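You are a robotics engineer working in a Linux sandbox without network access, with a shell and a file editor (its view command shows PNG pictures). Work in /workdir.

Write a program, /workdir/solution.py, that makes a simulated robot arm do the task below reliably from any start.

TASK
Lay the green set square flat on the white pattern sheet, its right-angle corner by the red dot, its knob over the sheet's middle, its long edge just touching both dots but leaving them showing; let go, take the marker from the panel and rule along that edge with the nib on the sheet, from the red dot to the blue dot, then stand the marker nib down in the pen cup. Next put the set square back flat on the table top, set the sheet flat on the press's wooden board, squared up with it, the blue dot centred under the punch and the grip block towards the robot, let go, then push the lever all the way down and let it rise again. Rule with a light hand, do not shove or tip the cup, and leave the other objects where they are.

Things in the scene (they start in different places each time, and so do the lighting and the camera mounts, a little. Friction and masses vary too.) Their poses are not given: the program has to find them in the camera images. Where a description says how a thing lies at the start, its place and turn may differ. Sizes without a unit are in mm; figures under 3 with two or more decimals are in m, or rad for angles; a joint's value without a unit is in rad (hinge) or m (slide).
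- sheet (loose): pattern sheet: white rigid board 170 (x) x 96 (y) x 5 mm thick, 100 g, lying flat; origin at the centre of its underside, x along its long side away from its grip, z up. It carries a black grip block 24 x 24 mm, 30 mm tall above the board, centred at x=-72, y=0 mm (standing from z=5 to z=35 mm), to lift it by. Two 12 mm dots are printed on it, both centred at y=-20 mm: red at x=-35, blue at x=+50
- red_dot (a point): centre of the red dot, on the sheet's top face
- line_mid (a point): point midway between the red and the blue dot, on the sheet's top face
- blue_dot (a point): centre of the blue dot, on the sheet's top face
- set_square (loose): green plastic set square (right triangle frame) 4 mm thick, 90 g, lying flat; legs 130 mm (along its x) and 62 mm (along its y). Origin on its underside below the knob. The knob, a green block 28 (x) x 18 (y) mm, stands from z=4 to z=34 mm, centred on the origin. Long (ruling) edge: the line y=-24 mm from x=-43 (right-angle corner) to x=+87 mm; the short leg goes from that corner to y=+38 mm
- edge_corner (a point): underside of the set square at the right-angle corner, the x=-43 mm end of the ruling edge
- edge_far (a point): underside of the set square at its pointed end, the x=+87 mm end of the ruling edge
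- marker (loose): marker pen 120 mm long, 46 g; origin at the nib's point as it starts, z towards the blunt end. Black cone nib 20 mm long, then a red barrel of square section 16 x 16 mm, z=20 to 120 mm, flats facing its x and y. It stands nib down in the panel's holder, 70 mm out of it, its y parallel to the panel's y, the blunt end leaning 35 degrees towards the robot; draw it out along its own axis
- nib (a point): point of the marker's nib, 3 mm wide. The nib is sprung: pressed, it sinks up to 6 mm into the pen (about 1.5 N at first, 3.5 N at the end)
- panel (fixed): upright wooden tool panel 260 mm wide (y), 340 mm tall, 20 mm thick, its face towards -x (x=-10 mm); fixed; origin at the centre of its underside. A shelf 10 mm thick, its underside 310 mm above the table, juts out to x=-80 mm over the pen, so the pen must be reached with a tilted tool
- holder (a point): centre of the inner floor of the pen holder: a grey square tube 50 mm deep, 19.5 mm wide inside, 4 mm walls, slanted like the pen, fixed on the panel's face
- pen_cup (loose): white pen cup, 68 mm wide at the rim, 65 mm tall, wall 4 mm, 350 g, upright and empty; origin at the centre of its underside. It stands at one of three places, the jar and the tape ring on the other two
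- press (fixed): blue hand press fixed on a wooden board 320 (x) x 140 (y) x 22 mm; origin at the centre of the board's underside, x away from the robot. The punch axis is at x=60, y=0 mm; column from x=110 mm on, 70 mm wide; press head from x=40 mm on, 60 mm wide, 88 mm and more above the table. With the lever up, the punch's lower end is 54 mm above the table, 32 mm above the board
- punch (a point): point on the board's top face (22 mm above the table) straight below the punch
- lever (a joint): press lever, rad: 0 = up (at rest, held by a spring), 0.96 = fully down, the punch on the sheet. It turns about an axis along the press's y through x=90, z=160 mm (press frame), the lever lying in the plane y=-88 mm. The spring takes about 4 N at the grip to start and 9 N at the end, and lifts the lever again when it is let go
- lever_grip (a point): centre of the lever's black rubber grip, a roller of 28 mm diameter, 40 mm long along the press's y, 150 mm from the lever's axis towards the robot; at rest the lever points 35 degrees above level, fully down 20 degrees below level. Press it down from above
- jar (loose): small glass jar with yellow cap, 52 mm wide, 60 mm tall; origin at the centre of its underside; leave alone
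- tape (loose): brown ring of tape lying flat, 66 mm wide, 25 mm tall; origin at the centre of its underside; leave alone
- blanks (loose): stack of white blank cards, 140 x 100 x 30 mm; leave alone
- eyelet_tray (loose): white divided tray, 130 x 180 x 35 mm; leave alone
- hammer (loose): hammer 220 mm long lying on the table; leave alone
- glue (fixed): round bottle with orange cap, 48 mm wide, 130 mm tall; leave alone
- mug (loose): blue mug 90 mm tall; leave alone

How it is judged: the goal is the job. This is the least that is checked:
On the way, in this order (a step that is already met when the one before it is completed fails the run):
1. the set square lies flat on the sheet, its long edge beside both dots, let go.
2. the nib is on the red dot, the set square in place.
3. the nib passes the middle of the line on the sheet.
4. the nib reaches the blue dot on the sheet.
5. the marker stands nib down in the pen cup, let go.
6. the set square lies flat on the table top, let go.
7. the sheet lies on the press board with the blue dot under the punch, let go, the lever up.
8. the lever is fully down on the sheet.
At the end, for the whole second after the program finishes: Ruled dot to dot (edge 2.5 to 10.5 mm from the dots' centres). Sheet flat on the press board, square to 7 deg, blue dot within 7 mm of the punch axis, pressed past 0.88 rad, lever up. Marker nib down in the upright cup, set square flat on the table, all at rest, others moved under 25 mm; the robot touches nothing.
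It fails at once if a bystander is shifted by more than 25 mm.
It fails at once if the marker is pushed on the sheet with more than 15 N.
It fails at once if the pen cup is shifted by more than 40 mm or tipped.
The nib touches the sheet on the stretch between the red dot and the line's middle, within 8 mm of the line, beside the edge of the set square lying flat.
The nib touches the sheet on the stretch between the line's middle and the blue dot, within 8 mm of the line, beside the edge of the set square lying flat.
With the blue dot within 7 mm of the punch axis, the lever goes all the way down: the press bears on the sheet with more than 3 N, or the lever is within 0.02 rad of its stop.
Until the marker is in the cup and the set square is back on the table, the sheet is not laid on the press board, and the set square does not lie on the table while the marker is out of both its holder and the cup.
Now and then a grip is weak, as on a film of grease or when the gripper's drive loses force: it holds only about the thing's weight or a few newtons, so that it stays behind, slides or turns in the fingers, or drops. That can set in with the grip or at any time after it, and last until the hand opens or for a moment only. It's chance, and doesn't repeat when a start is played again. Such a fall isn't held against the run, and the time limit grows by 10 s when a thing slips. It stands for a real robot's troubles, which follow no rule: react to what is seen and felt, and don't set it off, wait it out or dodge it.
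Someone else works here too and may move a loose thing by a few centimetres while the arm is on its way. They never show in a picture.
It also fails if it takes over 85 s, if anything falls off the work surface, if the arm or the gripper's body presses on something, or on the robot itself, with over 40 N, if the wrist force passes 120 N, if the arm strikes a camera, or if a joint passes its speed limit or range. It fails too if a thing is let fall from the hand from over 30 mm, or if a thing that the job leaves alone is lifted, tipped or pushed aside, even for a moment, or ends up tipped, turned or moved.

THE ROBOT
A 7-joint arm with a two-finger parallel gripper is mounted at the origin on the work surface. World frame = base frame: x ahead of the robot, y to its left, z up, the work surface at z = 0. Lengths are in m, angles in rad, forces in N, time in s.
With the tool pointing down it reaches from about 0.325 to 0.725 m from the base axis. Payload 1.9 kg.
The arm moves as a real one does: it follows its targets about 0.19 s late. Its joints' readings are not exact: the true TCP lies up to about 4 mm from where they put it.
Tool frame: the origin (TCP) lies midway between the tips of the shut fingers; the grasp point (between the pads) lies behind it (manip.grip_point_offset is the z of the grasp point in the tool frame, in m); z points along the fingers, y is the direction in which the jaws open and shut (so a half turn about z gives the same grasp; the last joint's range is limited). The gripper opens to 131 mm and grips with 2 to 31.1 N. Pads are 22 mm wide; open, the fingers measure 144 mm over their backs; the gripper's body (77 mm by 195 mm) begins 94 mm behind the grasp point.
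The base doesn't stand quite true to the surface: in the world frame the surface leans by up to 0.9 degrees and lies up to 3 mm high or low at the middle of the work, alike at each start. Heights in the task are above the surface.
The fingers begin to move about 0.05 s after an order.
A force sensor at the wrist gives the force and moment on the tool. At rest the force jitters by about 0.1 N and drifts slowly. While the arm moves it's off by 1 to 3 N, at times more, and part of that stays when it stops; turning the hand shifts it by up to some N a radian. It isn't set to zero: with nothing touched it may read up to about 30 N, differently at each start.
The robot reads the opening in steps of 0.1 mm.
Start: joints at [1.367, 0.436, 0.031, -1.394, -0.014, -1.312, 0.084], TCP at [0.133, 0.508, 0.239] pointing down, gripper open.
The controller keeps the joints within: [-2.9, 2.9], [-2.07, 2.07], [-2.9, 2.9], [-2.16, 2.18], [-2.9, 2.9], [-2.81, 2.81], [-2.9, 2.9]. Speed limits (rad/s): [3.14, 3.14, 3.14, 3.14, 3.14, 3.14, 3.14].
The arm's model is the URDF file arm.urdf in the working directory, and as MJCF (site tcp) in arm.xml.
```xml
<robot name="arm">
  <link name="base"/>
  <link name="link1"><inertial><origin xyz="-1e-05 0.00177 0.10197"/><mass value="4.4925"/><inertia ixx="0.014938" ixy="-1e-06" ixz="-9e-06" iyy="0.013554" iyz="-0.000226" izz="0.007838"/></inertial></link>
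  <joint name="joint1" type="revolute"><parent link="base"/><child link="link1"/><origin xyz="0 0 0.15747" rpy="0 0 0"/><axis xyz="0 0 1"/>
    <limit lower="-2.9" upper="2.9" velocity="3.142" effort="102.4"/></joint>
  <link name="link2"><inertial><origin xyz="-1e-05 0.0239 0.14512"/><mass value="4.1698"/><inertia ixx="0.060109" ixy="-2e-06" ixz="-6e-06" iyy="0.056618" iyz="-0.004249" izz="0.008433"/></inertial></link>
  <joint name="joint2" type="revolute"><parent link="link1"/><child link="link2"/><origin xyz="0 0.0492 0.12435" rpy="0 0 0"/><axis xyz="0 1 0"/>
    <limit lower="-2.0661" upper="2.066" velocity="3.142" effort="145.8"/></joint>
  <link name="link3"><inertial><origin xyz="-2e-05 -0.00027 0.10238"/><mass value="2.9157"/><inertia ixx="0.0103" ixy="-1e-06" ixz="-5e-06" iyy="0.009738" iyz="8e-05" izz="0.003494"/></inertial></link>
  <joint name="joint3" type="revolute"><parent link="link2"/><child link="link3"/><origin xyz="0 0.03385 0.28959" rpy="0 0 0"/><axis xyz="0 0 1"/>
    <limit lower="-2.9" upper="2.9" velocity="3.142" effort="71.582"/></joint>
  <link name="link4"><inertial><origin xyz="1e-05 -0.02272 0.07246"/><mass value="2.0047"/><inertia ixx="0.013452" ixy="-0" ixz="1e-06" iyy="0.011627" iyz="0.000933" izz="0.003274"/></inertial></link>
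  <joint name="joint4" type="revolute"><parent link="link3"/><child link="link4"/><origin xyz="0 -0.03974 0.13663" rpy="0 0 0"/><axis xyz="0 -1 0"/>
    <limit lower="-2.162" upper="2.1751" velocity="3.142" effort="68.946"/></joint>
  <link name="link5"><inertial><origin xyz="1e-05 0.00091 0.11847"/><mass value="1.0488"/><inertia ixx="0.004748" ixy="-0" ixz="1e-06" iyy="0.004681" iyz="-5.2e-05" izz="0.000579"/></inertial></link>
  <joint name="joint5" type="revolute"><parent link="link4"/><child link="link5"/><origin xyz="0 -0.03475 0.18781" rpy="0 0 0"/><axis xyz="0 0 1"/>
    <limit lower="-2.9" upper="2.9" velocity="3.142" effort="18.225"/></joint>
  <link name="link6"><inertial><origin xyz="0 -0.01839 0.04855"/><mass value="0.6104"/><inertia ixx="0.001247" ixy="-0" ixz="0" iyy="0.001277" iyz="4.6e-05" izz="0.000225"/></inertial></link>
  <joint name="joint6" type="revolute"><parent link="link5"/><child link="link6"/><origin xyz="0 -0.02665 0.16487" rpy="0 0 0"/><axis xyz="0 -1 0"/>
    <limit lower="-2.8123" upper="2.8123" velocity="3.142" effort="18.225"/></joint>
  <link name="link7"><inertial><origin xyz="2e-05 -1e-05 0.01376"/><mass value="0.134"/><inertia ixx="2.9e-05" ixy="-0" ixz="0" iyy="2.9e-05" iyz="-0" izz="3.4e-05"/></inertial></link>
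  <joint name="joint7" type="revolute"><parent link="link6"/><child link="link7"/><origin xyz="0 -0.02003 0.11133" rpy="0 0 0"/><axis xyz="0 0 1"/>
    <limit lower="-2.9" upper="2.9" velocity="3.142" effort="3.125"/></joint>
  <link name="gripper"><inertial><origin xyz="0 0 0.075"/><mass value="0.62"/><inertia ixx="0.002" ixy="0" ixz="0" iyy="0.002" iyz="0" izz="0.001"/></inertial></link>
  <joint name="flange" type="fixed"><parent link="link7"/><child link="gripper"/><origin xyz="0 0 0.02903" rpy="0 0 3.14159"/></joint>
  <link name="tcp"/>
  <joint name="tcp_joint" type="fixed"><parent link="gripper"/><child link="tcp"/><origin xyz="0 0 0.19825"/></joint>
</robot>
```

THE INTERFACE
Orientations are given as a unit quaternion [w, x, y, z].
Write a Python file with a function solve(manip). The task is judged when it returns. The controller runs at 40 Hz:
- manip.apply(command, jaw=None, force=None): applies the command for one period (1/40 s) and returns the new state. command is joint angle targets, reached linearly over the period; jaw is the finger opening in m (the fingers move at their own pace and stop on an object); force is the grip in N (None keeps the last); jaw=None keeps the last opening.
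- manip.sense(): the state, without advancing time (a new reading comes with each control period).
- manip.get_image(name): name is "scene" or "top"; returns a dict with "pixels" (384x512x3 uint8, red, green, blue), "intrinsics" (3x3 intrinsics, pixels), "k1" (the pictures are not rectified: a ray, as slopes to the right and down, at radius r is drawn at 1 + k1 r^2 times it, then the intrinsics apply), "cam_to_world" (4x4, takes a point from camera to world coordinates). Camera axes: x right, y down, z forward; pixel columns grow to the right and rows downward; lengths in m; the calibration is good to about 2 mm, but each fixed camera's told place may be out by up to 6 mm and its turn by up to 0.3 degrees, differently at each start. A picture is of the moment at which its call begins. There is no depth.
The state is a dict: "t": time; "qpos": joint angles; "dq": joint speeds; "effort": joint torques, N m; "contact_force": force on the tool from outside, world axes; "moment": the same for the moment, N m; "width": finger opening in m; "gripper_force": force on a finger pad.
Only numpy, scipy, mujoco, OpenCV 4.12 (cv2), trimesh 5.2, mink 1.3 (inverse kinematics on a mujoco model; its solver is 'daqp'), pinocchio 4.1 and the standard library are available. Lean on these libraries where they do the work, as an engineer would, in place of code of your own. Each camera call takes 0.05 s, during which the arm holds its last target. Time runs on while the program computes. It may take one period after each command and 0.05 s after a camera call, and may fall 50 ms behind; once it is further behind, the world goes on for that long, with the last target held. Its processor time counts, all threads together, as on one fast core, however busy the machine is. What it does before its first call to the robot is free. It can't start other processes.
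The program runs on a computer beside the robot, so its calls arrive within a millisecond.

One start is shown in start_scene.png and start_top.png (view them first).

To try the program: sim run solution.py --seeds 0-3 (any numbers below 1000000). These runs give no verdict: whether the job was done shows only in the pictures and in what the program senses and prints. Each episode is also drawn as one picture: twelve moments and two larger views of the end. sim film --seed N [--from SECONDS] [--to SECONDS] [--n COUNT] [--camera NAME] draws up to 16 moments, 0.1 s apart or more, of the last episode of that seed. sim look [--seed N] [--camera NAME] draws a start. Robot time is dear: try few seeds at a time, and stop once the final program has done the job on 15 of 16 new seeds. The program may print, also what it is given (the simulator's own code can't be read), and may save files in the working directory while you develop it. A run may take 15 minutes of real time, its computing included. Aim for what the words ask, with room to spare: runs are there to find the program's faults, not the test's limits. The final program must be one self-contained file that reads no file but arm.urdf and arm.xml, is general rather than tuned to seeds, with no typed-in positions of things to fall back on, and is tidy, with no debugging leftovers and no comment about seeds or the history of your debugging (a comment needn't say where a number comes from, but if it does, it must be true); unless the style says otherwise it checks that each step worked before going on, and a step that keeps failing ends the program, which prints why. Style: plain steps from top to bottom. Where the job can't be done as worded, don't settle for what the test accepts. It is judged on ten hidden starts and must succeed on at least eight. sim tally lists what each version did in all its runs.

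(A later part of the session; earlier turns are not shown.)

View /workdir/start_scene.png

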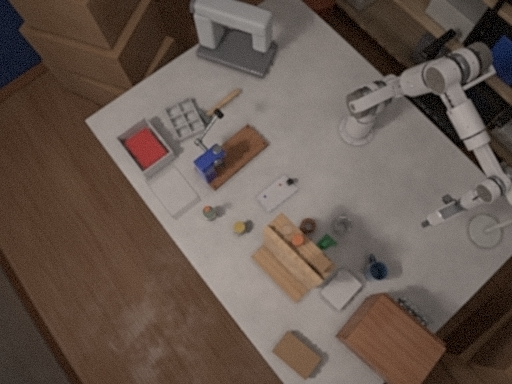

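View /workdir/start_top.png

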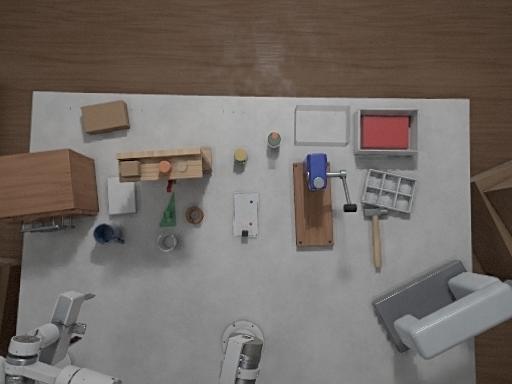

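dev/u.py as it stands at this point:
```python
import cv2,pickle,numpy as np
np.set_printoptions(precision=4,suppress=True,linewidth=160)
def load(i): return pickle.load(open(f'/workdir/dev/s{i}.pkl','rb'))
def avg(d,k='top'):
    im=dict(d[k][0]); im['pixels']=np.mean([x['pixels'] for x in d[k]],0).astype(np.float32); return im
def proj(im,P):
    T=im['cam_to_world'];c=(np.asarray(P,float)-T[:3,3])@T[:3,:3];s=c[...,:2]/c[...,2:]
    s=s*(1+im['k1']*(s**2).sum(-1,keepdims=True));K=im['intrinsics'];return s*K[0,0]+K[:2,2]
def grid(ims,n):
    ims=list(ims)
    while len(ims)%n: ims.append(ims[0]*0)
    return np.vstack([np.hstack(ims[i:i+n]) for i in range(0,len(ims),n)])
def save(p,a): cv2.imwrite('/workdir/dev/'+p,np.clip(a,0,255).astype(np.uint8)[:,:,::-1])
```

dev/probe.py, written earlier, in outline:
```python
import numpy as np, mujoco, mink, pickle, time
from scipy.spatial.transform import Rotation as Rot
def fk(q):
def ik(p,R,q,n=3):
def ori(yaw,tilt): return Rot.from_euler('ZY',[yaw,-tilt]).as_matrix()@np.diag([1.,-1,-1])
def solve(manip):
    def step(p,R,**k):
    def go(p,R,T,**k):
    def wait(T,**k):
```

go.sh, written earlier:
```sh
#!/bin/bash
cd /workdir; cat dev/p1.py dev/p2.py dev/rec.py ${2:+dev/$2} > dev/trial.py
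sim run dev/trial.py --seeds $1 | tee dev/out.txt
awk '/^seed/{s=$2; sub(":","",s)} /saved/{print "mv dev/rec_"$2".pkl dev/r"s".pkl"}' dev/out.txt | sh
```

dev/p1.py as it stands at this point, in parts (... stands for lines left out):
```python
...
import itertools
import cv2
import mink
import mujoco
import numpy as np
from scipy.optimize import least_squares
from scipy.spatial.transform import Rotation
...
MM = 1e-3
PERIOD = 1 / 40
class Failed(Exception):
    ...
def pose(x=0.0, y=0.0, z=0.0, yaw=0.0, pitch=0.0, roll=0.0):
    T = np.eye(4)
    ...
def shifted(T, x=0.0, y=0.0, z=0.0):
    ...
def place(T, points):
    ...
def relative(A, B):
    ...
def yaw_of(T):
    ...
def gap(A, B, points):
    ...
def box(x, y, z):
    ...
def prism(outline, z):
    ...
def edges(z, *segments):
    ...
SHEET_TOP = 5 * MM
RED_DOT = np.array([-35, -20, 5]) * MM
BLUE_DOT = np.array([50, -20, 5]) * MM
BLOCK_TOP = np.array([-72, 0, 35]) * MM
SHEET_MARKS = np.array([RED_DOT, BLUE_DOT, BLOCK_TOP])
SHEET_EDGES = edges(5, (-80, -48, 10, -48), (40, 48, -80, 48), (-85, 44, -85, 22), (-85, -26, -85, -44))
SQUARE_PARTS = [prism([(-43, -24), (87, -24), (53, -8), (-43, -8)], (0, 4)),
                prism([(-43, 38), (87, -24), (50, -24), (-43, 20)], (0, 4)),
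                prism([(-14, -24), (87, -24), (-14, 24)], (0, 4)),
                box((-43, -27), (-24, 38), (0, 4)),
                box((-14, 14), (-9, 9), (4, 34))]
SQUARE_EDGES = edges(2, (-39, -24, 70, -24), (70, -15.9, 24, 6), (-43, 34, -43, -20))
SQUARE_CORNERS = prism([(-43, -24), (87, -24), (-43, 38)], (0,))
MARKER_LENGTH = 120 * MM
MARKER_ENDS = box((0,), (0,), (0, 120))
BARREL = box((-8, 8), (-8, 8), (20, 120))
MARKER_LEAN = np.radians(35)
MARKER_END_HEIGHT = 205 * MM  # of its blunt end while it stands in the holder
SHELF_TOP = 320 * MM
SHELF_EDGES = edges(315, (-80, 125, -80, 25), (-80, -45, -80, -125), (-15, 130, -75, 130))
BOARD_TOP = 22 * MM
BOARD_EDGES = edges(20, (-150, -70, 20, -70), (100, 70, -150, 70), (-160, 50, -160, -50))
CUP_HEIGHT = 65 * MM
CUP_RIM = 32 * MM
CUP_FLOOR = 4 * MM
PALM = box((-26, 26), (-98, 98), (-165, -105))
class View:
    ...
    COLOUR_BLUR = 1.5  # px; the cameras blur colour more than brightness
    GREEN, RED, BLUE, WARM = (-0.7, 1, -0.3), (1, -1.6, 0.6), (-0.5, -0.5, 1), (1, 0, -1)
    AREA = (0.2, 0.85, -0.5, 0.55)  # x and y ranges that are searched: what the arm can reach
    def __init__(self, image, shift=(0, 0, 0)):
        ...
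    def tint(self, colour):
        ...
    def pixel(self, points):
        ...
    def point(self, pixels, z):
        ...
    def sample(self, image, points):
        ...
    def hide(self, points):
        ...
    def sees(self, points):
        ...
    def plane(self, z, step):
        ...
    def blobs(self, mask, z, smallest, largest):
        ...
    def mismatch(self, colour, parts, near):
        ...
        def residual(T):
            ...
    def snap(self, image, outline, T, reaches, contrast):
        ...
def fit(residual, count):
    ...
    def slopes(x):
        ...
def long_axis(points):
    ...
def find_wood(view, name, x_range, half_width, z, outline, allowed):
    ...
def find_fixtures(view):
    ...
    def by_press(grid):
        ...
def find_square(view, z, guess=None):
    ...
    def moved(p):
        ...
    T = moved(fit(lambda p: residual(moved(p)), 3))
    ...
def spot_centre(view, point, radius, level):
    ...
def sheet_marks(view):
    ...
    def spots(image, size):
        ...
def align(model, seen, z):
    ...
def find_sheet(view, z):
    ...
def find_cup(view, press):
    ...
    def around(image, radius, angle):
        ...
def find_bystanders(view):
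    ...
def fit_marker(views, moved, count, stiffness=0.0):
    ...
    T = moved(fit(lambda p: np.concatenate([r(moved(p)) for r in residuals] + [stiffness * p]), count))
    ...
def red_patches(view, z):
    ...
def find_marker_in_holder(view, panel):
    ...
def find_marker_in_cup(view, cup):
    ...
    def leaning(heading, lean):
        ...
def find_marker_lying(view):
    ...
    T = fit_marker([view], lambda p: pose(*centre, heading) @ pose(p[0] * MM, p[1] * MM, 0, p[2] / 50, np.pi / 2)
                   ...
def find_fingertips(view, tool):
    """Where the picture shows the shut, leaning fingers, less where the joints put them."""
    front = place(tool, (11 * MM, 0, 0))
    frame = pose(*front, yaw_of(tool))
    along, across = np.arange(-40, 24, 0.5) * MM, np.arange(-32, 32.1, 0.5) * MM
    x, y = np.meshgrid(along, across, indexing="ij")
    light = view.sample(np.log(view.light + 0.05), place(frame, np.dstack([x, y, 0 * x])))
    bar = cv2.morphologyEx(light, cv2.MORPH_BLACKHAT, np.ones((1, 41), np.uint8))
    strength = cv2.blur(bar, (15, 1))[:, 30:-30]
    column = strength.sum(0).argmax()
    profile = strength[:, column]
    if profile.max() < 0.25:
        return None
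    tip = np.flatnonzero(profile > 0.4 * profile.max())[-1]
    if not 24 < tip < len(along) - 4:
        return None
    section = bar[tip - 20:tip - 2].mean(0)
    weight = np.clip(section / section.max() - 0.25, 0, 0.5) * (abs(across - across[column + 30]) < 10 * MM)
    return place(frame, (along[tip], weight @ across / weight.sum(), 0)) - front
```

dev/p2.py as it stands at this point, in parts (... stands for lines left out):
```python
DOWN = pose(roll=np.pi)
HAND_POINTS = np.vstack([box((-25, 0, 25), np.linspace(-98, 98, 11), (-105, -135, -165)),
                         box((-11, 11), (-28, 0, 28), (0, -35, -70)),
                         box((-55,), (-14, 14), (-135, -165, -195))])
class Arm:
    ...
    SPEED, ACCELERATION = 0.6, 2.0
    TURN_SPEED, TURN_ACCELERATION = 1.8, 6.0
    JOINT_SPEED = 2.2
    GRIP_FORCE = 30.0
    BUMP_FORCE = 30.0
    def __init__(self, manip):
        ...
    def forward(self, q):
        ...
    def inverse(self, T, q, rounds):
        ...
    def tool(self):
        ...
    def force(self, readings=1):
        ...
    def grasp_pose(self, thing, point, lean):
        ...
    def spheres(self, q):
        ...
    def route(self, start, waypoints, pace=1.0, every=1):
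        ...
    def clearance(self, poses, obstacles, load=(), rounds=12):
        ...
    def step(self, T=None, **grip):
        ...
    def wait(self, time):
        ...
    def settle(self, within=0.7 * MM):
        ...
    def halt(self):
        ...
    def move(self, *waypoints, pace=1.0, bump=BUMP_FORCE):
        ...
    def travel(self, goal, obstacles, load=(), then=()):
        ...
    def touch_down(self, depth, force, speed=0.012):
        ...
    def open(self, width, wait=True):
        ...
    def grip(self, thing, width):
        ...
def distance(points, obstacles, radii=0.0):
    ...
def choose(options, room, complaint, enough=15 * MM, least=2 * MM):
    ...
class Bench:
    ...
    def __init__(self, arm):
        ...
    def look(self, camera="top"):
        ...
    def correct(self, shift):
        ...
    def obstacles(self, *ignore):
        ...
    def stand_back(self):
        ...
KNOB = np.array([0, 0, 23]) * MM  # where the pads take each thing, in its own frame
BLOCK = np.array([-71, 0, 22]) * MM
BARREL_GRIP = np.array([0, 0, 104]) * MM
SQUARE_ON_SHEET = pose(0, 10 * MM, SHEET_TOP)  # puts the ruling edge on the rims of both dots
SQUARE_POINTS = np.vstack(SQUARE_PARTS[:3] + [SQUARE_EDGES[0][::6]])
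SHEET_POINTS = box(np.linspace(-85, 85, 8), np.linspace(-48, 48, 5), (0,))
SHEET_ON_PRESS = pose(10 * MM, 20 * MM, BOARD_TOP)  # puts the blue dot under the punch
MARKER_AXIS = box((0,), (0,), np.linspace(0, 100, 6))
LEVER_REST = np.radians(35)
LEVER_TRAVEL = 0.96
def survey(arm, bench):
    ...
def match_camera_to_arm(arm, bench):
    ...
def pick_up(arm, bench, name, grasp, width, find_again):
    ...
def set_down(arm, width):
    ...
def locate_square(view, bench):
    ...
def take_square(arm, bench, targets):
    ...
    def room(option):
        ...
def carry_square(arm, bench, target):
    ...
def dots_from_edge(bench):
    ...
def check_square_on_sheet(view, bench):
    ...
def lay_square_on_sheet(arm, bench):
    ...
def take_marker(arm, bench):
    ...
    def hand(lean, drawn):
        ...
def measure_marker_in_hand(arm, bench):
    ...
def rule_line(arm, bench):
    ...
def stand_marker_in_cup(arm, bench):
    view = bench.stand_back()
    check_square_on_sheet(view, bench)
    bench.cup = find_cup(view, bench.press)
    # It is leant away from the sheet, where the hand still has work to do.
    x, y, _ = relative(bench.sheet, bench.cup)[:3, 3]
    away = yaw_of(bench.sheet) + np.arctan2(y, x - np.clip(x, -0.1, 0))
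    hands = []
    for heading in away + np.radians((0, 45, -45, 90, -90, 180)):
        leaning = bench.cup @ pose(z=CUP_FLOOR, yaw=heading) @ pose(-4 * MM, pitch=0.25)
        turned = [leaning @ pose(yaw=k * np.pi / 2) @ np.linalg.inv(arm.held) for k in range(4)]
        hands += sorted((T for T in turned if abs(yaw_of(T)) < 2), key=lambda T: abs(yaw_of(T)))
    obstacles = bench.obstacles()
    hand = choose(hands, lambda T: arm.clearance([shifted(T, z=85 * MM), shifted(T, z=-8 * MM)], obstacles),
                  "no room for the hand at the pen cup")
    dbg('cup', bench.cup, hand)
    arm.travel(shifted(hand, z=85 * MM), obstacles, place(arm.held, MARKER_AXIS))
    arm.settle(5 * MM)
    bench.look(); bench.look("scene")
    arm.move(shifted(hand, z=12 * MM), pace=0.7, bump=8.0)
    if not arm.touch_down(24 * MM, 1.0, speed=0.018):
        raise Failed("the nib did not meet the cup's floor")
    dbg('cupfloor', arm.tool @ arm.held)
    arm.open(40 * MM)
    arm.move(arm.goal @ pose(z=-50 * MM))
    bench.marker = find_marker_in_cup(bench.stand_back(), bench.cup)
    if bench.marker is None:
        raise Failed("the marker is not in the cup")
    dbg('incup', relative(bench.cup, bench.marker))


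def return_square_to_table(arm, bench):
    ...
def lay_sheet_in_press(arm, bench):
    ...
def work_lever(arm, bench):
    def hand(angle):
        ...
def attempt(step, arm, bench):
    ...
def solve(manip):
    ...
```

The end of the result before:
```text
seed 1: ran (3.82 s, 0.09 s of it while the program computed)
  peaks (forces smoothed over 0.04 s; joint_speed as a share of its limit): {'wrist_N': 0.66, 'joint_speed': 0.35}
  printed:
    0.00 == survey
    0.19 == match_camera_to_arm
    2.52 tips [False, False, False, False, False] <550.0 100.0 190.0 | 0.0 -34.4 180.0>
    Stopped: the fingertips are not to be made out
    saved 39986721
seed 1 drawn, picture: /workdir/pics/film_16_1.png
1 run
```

```bash
cd /workdir/dev; cat > show.py <<'E'
from u import *
from probe import fk
import sys
log,ims,notes=pickle.load(open(f'r{sys.argv[1]}.pkl','rb'))
t0,t1=float(sys.argv[2]),float(sys.argv[3]); h=int(sys.argv[4]) if len(sys.argv)>4 else 35; k=420/(2*h)
o=[]
for n,s,im in ims:
  if t0<=s['t']<=t1:
    u,v=proj(im,eval(sys.argv[5]) if len(sys.argv)>5 else fk(s['qpos'])[0]); a,b=int(u)-h,int(v)-h
    x=cv2.resize(im['pixels'][b:b+2*h,a:a+2*h],(420,420),interpolation=cv2.INTER_CUBIC); cv2.circle(x,(int((u-a+.5)*k),int((v-b+.5)*k)),2,(255,255,0));cv2.putText(x,'%.2f'%s['t'],(0,20),0,.7,(255,255,0));o.append(x)
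save('a.png',grid(o,4))
E
python3 show.py 1 1 4
```

View /workdir/dev/a.png

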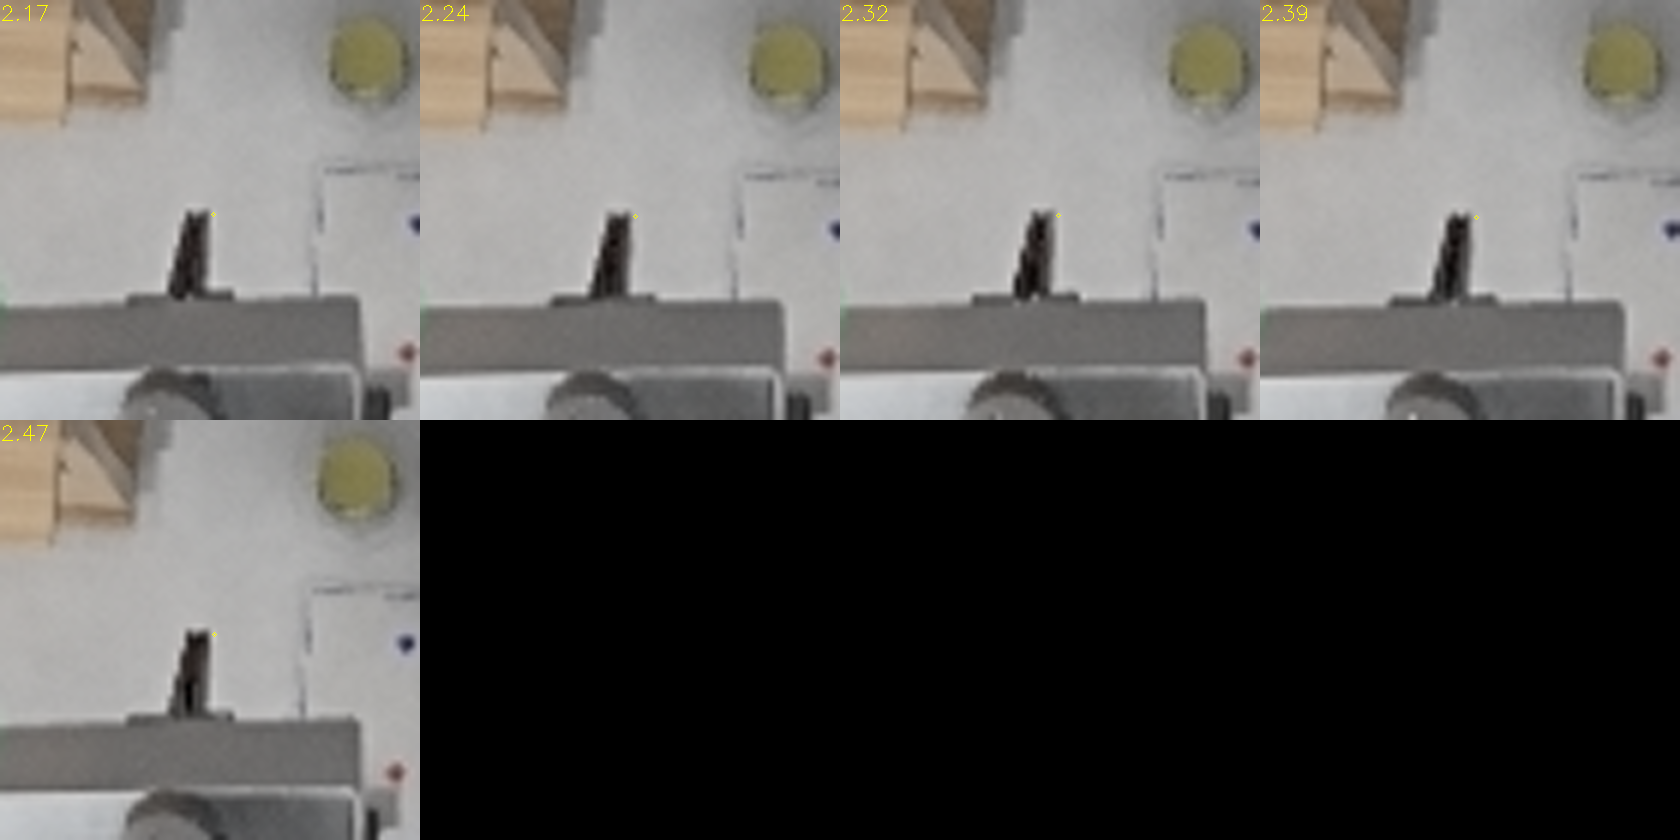

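```bash
cd /workdir/dev; sed -i 's/yaw_of(tool))/yaw_of(tool @ DOWN))/' p1.py; sed -i 's/if abs(yaw_of(T)) < 2), key=lambda T: abs(yaw_of(T)))/if abs(yaw_of(T @ DOWN)) < 2), key=lambda T: abs(yaw_of(T @ DOWN)))/' p2.py; ./go.sh 1
```

```text
seed 1: ran (50.93 s, 0.12 s of it while the program computed)
  peaks (forces smoothed over 0.04 s; joint_speed as a share of its limit): {'wrist_N': 25.03, 'joint_speed': 0.55}
  printed:
    0.00 == survey
    0.17 == match_camera_to_arm
    2.50 tips [array([-9.6,  9.6]), array([-10.6,   9.8]), array([-10.5,  10.3]), array([-10.5,  10. ]), array([-9.5,  9.3])] <550.0 100.0 190.0 | 0.0 -34.4 180.0>
    2.50 == lay_square_on_sheet
    3.60 again <1.0 -1.5 0.0 | 1.0 0.0 0.0>
    5.03 sheet <529.2 12.3 0.0 | -5.5 0.0 0.0>
    7.83 down <531.2 22.4 5.9 | -5.4 -0.1 0.0>
    9.32 dots [-36.41  48.59] [5.22 5.87] <529.4 13.3 0.0 | -5.1 0.0 0.0> <531.4 22.7 5.0 | -4.7 0.0 0.0>
    9.32 == take_marker
    9.38 marker <-101.4 1.5 205.0 | 0.0 -35.0 0.0>
    12.35 gripped 0.200 [-0.05  0.23  0.59]
    13.55 give [0. 0. 0.]
    13.55 == rule_line
    14.75 inhand <-5.8 3.0 0.0 | 0.0 0.0 -0.0> 0.086
    18.07 nib <492.4 -3.8 0.7 | -4.7 -0.1 0.0>
    18.50   f [ 0.11 -0.15  2.02]
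    18.75   f [ 0.23 -0.17  1.98]
    19.00   f [ 0.12 -0.24  1.9 ]
    19.25   f [-0.01 -0.28  1.25]
    19.50   f [ 0.03 -0.32  0.06]
    19.75   f [-0.59 -0.52 -0.02]
    20.00   f [-0.15 -0.03 -0.35]
    20.25   f [-0.02  0.54  0.13]
    20.50   f [ 0.42  0.08 -0.78]
    20.75   f [ 0.03 -0.2  -0.04]
    21.00   f [ 0.06 -0.17 -0.42]
    21.55 == stand_marker_in_cup
    22.52 dots [-36.36  48.64] [5.18 5.48] <529.3 13.5 0.0 | -4.8 0.0 0.0> <531.3 22.7 5.0 | -4.6 0.0 0.0>
    22.52 cup <450.0 142.0 0.0 | 0.0 0.0 0.0> <453.9 160.7 93.8 | -2.0 -11.1 165.4>
    26.10 cupfloor <449.9 137.9 -3.2 | -4.8 -0.0 -14.3>
    27.50 incup <-14.5 -10.5 4.0 | 35.9 32.2 -0.0>
    27.50 == return_square_to_table
    28.70 again <3.5 0.4 0.0 | -0.3 0.0 0.0>
    33.02 down <487.7 267.1 0.1 | 22.5 -0.0 -0.0>
    34.58 back <0.3 -2.8 0.0 | -0.5 0.0 0.0>
    34.58 == lay_sheet_in_press
    35.65 again <0.2 0.4 0.0 | -0.5 0.0 0.0>
    39.45 down <610.4 -239.1 23.5 | 3.3 -0.1 -0.1>
    40.98 onpress <-1.0 0.1 0.0 | 0.1 0.0 0.0> 0.538
    40.98 onpress <4.2 -0.4 0.0 | -2.4 0.0 0.0>
    40.98 == work_lever
    42.62   lever -0.050 [-0.24 -0.31  0.43]
    42.83   lever 0.056 [ 0.31 -0.56  0.19]
    43.02   lever 0.161 [-1.21 -0.71  4.82]
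    43.23   lever 0.267 [-3.55  0.84  5.24]
    43.42   lever 0.372 [-4.84  0.27  6.17]
    43.62   lever 0.478 [-5.65  0.85  6.7 ]
    43.83   lever 0.583 [-5.25  1.04  6.17]
    44.02   lever 0.689 [-5.87  0.7   6.47]
    44.23   lever 0.794 [-6.07  0.22  6.09]
    44.42   lever 0.865 [-6.02  0.86  5.95]
    44.62   lever 0.883 [-5.71  0.64  5.66]
    44.83   lever 0.901 [-5.29  0.27  5.72]
    45.02   lever 0.919 [-5.56  0.27  5.44]
    45.23   lever 0.937 [-6.1   0.44  5.74]
    45.42   lever 0.956 [-5.41  0.2   6.14]
    45.62   lever 0.974 [-5.91 -0.12  6.5 ]
    45.83   lever 0.992 [-7.36  0.99 10.91]
    46.02   lever 1.010 [-9.71  2.79 16.6 ]
    46.45 bottom 1.013 <-5.4 2.5 -1.6 | 0.2 -0.8 -0.2> [-11.93   4.46  21.78]
    Done.
    saved 39986721
seed 1 drawn, picture: /workdir/pics/film_17_1.png
1 run
```

View /workdir/pics/film_17_1.png

```bash
cd /workdir/dev; cat > tr.py <<'E'
from u import *
from probe import fk
import sys
log,ims,notes=pickle.load(open(f'r{sys.argv[1]}.pkl','rb'))
t0,t1=float(sys.argv[2]),float(sys.argv[3])
for q,k,s in log[::int(sys.argv[4])]:
    if t0<=s['t']<=t1: print('%.2f'%s['t'],(fk(s['qpos'])[0]*1e3).round(1),s['contact_force'].round(1),s['moment'].round(2),'w%.1f g%.1f'%(s['width']*1e3,s['gripper_force']))
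E
python3 tr.py 1 11.8 22 5; python3 tr.py 1 24.5 26.5 4; python3 show.py 1 3 60 35; cd ..; sim film --seed 1 --from 11 --to 21 --n 12
```

View /workdir/dev/a.png

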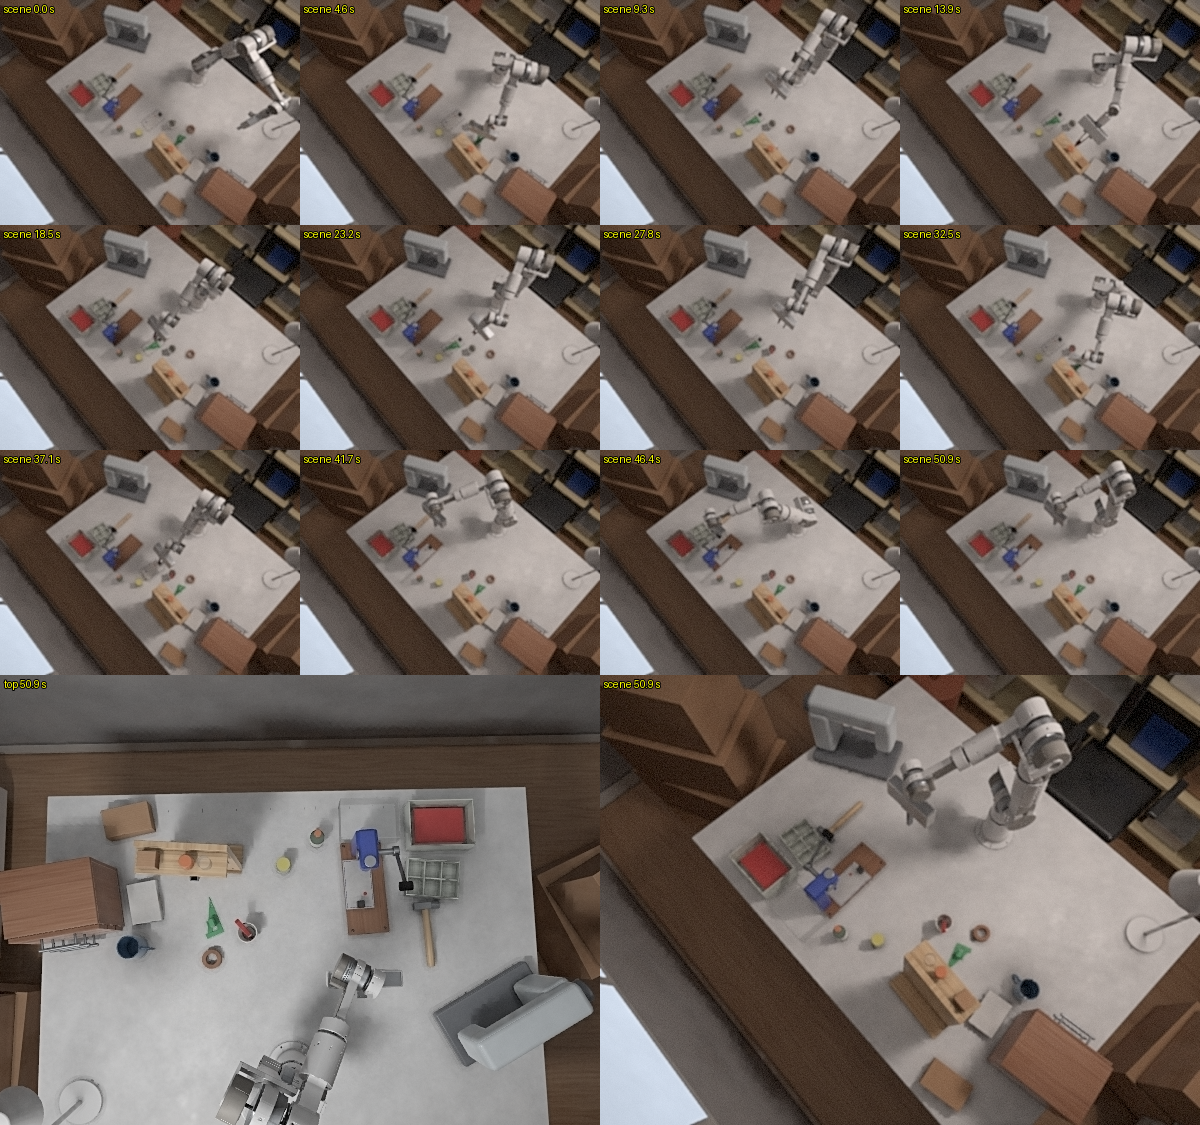

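```text
11.82 [603.3 299.6 184.5] [ -3.  -10.3  -6.8] [ 0.14  0.46 -0.17] w44.0 g0.0
11.95 [603.8 299.6 184.5] [ -2.9 -10.6  -6.7] [ 0.14  0.47 -0.17] w44.0 g0.0
12.07 [603.9 299.5 184.4] [ -2.8 -10.5  -6.9] [ 0.14  0.47 -0.18] w42.5 g0.0
12.20 [604.  299.4 184.3] [ -2.9 -10.4  -6.8] [ 0.14  0.48 -0.18] w20.7 g0.0
12.32 [604.  299.4 184.2] [ -3.2 -10.4  -6.3] [ 0.13  0.48 -0.18] w15.8 g30.0
12.45 [604.  299.4 184.2] [ -3.4 -10.4  -6. ] [ 0.15  0.46 -0.17] w15.8 g21.8
12.57 [604.  299.4 184.2] [ -3.4 -10.2  -5.9] [ 0.15  0.48 -0.16] w15.8 g20.4
12.70 [603.7 298.7 184.4] [ -3.  -10.3  -6.4] [ 0.13  0.5  -0.16] w15.8 g20.4
12.82 [602.3 298.8 186.8] [ -2.8 -10.3  -7.1] [ 0.13  0.55 -0.16] w15.8 g20.4
12.95 [599.8 299.2 190.3] [ -2.4 -10.1  -6.8] [ 0.15  0.55 -0.16] w15.8 g20.4
13.07 [596.6 299.6 195. ] [-2.9 -9.7 -7.3] [ 0.14  0.56 -0.16] w15.8 g20.4
13.20 [592.6 299.9 200.8] [ -2.9 -10.1  -6.7] [ 0.14  0.55 -0.16] w15.8 g20.4
13.32 [587.7 300.3 207.8] [-2.2 -9.7 -7.8] [ 0.14  0.56 -0.15] w15.8 g20.4
13.45 [582.1 300.6 216. ] [ -3.2 -11.1  -6.9] [ 0.13  0.56 -0.17] w15.8 g20.4
13.57 [575.6 301.  225.4] [ -3.  -10.8  -7.2] [ 0.13  0.56 -0.17] w15.8 g20.4
13.70 [569.6 302.2 234.8] [ -3.1 -10.3  -7.7] [ 0.16  0.52 -0.15] w15.8 g20.4
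13.82 [565.7 296.7 234.9] [-2.  -9.3 -8.4] [ 0.19  0.55 -0.1 ] w15.8 g20.4
13.95 [563.5 270.3 229.1] [-3.9 -8.3 -7.3] [ 0.19  0.52 -0.1 ] w15.8 g20.4
14.07 [560.8 222.7 218.8] [ -1.9 -10.4  -7. ] [ 0.14  0.52 -0.14] w15.8 g20.4
14.20 [557.1 177.  209. ] [ -2.2 -11.3  -4.8] [ 0.07  0.51 -0.22] w15.8 g20.4
14.32 [554.1 146.8 202.3] [ -3.5 -10.4  -6. ] [ 0.05  0.48 -0.2 ] w15.8 g20.4
14.45 [551.8 123.7 196.7] [-3.8 -8.8 -7.2] [ 0.08  0.45 -0.17] w15.8 g20.4
14.57 [549.3 105.7 191.8] [ -3.3 -10.   -7. ] [ 0.02  0.48 -0.2 ] w15.8 g20.4
14.80 [549.1  99.5 190.5] [ -2.4 -10.5  -6.7] [ 0.05  0.45 -0.17] w15.8 g20.4
14.93 [549.2  99.3 190.5] [ -2.7 -10.1  -6.3] [ 0.11  0.41 -0.14] w15.8 g20.4
15.05 [544.8  89.8 186.1] [-2.5 -9.9 -6.2] [ 0.08  0.43 -0.17] w15.8 g20.4
15.18 [538.3  75.1 180.9] [ -2.5 -10.5  -7.2] [ 0.09  0.38 -0.18] w15.8 g20.4
15.30 [527.2  52.3 172.9] [-2.9 -8.5 -7. ] [ 0.1   0.33 -0.17] w15.8 g20.4
15.43 [511.9  21.4 160.1] [ -2.4 -12.3  -4. ] [-0.02  0.3  -0.2 ] w15.8 g20.4
15.55 [501.8   2.8 146.9] [ -3.1 -10.7  -4.8] [-0.05  0.22 -0.2 ] w15.8 g20.4
15.68 [496.6  -2.3 126.9] [-2.9 -9.9 -6.6] [-0.01  0.19 -0.19] w15.8 g20.4
15.80 [494.1  -3.1 114.4] [ -2.3 -10.4  -6.7] [ 0.    0.22 -0.19] w15.8 g20.4
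15.93 [494.5  -3.2 111.6] [ -2.4 -10.   -5.7] [ 0.01  0.2  -0.18] w15.8 g20.4
16.05 [494.4  -3.3 110.7] [ -2.7 -10.4  -5.5] [ 0.    0.2  -0.19] w15.8 g20.4
16.18 [494.3  -3.5 110.3] [ -2.6 -10.4  -5.4] [ 0.    0.2  -0.18] w15.8 g20.4
16.35 [494.1  -3.7 110. ] [ -2.5 -10.5  -5.5] [ 0.    0.21 -0.19] w15.8 g20.4
16.48 [494.1  -3.8 109.8] [ -2.5 -10.4  -5.5] [ 0.    0.21 -0.19] w15.8 g20.4
16.60 [494.1  -3.8 109.8] [ -2.5 -10.4  -5.5] [ 0.01  0.19 -0.19] w15.8 g20.4
16.73 [494.   -3.7 109. ] [ -2.6 -10.1  -5.4] [ 0.    0.2  -0.19] w15.8 g20.4
16.85 [494.   -3.7 107.6] [ -2.2 -10.2  -5.7] [ 0.01  0.2  -0.18] w15.8 g20.4
16.98 [494.   -3.7 106.1] [ -2.6 -10.5  -5.4] [ 0.    0.2  -0.18] w15.8 g20.4
17.10 [494.   -3.7 104.6] [ -2.4 -10.1  -5.6] [-0.    0.2  -0.18] w15.8 g20.4
17.23 [494.   -3.8 103.2] [-2.3 -9.9 -6. ] [ 0.02  0.2  -0.19] w15.8 g20.4
17.35 [494.   -3.9 101.7] [ -2.1 -10.5  -6.2] [ 0.    0.21 -0.18] w15.8 g20.4
17.48 [494.   -4.  100.2] [ -2.  -10.3  -5.5] [ 0.01  0.2  -0.18] w15.8 g20.4
17.60 [494.   -4.1  98.7] [ -2.3 -10.2  -5.3] [ 0.    0.2  -0.18] w15.8 g20.4
17.73 [494.   -4.1  97.2] [-2.1 -9.5 -5.6] [-0.01  0.2  -0.17] w15.8 g20.4
17.85 [494.   -4.   95.7] [ -1.9 -10.   -5.3] [ 0.    0.2  -0.16] w15.8 g20.4
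17.98 [494.   -3.9  94.2] [ -2.5 -10.2  -5.5] [ 0.    0.2  -0.18] w15.8 g20.4
18.10 [494.7  -4.   93.3] [ -2.  -10.3  -3.9] [-0.01  0.15 -0.2 ] w15.8 g20.4
18.23 [494.5  -4.   93. ] [ -2.3 -10.7  -3.4] [-0.01  0.14 -0.2 ] w15.8 g20.4
18.35 [494.4  -3.9  92.2] [ -2.1 -10.5  -3.5] [-0.01  0.1  -0.19] w15.8 g20.4
18.48 [494.3  -3.9  91.9] [ -2.4 -10.5  -3.3] [-0.02  0.1  -0.19] w15.8 g20.4
18.60 [494.2  -3.9  91.8] [ -2.4 -10.4  -3.5] [-0.01  0.09 -0.19] w15.8 g20.4
18.73 [494.1  -3.9  91.6] [ -2.2 -10.6  -3.4] [ 0.01  0.1  -0.18] w15.8 g20.4
18.85 [494.1  -3.9  91.3] [ -2.1 -10.3  -3.3] [ 0.    0.12 -0.18] w15.8 g20.4
18.98 [495.3  -3.9  91.3] [ -2.3 -10.4  -3.5] [-0.04  0.16 -0.18] w15.8 g20.4
19.10 [497.5  -4.1  91.3] [ -2.4 -10.3  -4.1] [-0.02  0.16 -0.17] w15.8 g20.4
19.23 [500.9  -4.5  91.4] [ -2.1 -10.4  -4. ] [ 0.03  0.16 -0.18] w15.8 g20.4
19.35 [505.   -4.8  91. ] [ -2.5 -10.2  -5.6] [ 0.03  0.23 -0.17] w15.8 g20.4
19.48 [510.8  -5.4  91. ] [ -2.7 -10.8  -5.6] [ 0.01  0.22 -0.19] w15.8 g30.0
19.60 [517.6  -5.8  91.1] [ -2.7 -10.5  -5.1] [ 0.01  0.2  -0.19] w15.8 g30.0
19.73 [524.9  -6.4  91.2] [ -2.6 -10.4  -5.8] [ 0.01  0.2  -0.19] w15.8 g30.0
19.85 [532.7  -7.   91.3] [ -2.4 -10.5  -6. ] [ 0.01  0.21 -0.18] w15.8 g30.0
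19.98 [540.7  -7.7  91.3] [ -3.  -10.5  -5.6] [ 0.    0.19 -0.2 ] w15.8 g30.0
20.10 [548.5  -8.3  91.3] [-2.7 -9.7 -6.3] [ 0.01  0.2  -0.17] w15.8 g30.0
20.23 [555.8  -8.9  91.3] [-2.3 -9.5 -5.3] [ 0.    0.2  -0.19] w15.8 g30.0
20.35 [562.5  -9.4  91.3] [ -2.2 -10.3  -5.8] [-0.    0.19 -0.18] w15.8 g30.0
20.48 [568.2  -9.9  91.3] [ -2.  -10.7  -6. ] [ 0.    0.19 -0.19] w15.8 g30.0
20.60 [572.8 -10.2  91.3] [ -2.8 -10.8  -5.8] [ 0.01  0.19 -0.19] w15.8 g30.0
20.73 [576.3 -10.4  91.4] [ -2.5 -10.7  -5.4] [-0.    0.19 -0.19] w15.8 g30.0
20.85 [578.6 -10.5  91.4] [ -2.5 -10.6  -5.9] [ 0.02  0.22 -0.18] w15.8 g30.0
20.98 [579.9 -10.5  91.4] [ -2.2 -10.3  -5.6] [-0.    0.19 -0.18] w15.8 g30.0
21.10 [580.4 -10.5  91.5] [ -2.3 -10.5  -5.7] [ 0.    0.2  -0.18] w15.8 g30.0
21.23 [580.6 -10.8  91.6] [ -2.2 -10.6  -6. ] [-0.01  0.2  -0.18] w15.8 g30.0
21.35 [579.6 -10.8  92.4] [ -2.6 -10.3  -6.7] [ 0.02  0.21 -0.19] w15.8 g30.0
21.48 [579.7 -11.4 107.5] [ -1.9 -10.4  -6.7] [ 0.    0.2  -0.17] w15.8 g30.0
21.60 [581.8 -11.7 129.3] [ -3.7 -11.2  -5.1] [ 0.01  0.19 -0.17] w15.8 g30.0
21.73 [580.5 -11.5 138.3] [ -1.7 -11.   -4.5] [ 0.    0.17 -0.17] w15.8 g30.0
21.85 [570.  -11.3 142. ] [ -0.7 -11.2  -4.9] [ 0.01  0.11 -0.19] w15.8 g30.0
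21.98 [538.6 -11.6 149.7] [ -1.7 -11.8  -6.4] [-0.01  0.1  -0.18] w15.8 g30.0
24.55 [453.9 160.6 108.5] [ -2.  -10.   -5.6] [ 0.18  0.18 -0.17] w15.8 g30.0
24.65 [454.2 160.8 107.2] [-2.1 -9.4 -5.3] [ 0.19  0.18 -0.16] w15.8 g30.0
24.75 [454.2 160.9 106.6] [-2.  -9.5 -5.3] [ 0.18  0.17 -0.18] w15.8 g30.0
24.85 [454.1 160.8 106.3] [-2.1 -9.9 -4.8] [ 0.2   0.18 -0.18] w15.8 g30.0
24.95 [454.1 160.8 106. ] [-2.1 -9.7 -5.1] [ 0.18  0.16 -0.18] w15.8 g30.0
25.05 [454.  160.8 104.9] [-2.3 -9.8 -5. ] [ 0.17  0.18 -0.17] w15.8 g30.0
25.15 [453.9 160.7 103.2] [-1.8 -9.6 -4.8] [ 0.19  0.16 -0.16] w15.8 g30.0
25.25 [453.9 160.7 101.4] [-2.3 -9.6 -4.8] [ 0.18  0.18 -0.15] w15.8 g30.0
25.35 [453.9 160.7  99.7] [-2.3 -9.7 -5.2] [ 0.18  0.18 -0.18] w15.8 g30.0
25.45 [453.9 160.7  97.9] [ -2.2 -10.   -5.1] [ 0.18  0.17 -0.18] w15.8 g30.0
25.55 [453.9 160.7  96.1] [ -2.  -10.1  -5.7] [ 0.18  0.19 -0.17] w15.8 g30.0
25.65 [453.9 160.7  94.3] [-2.3 -9.8 -5.2] [ 0.18  0.19 -0.17] w15.8 g30.0
25.75 [453.9 160.7  92.5] [-1.9 -9.7 -5.3] [ 0.18  0.17 -0.18] w15.8 g30.0
25.85 [453.9 160.7  90.7] [-1.8 -9.5 -5. ] [ 0.19  0.19 -0.17] w15.8 g30.0
25.95 [453.9 160.7  88.9] [-1.9 -9.5 -4.7] [ 0.19  0.18 -0.16] w15.8 g30.0
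26.05 [454.  160.7  87.2] [-1.8 -9.9 -3.5] [ 0.11  0.21 -0.18] w15.8 g30.0
26.15 [453.9 160.5  85.8] [ -2.8 -10.   -3.5] [ 0.05  0.24 -0.21] w15.8 g30.0
26.25 [454.1 160.7  85.8] [-1.7 -9.9 -4.9] [ 0.18  0.17 -0.17] w29.2 g0.0
26.35 [453.5 160.2  85.8] [ -2. -10.  -5.] [ 0.15  0.17 -0.19] w38.6 g0.0
26.45 [453.3 160.1  86.6] [-2.4 -9.7 -5.3] [ 0.18  0.16 -0.18] w39.9 g0.0
picture: /workdir/pics/part_0_1.png
```

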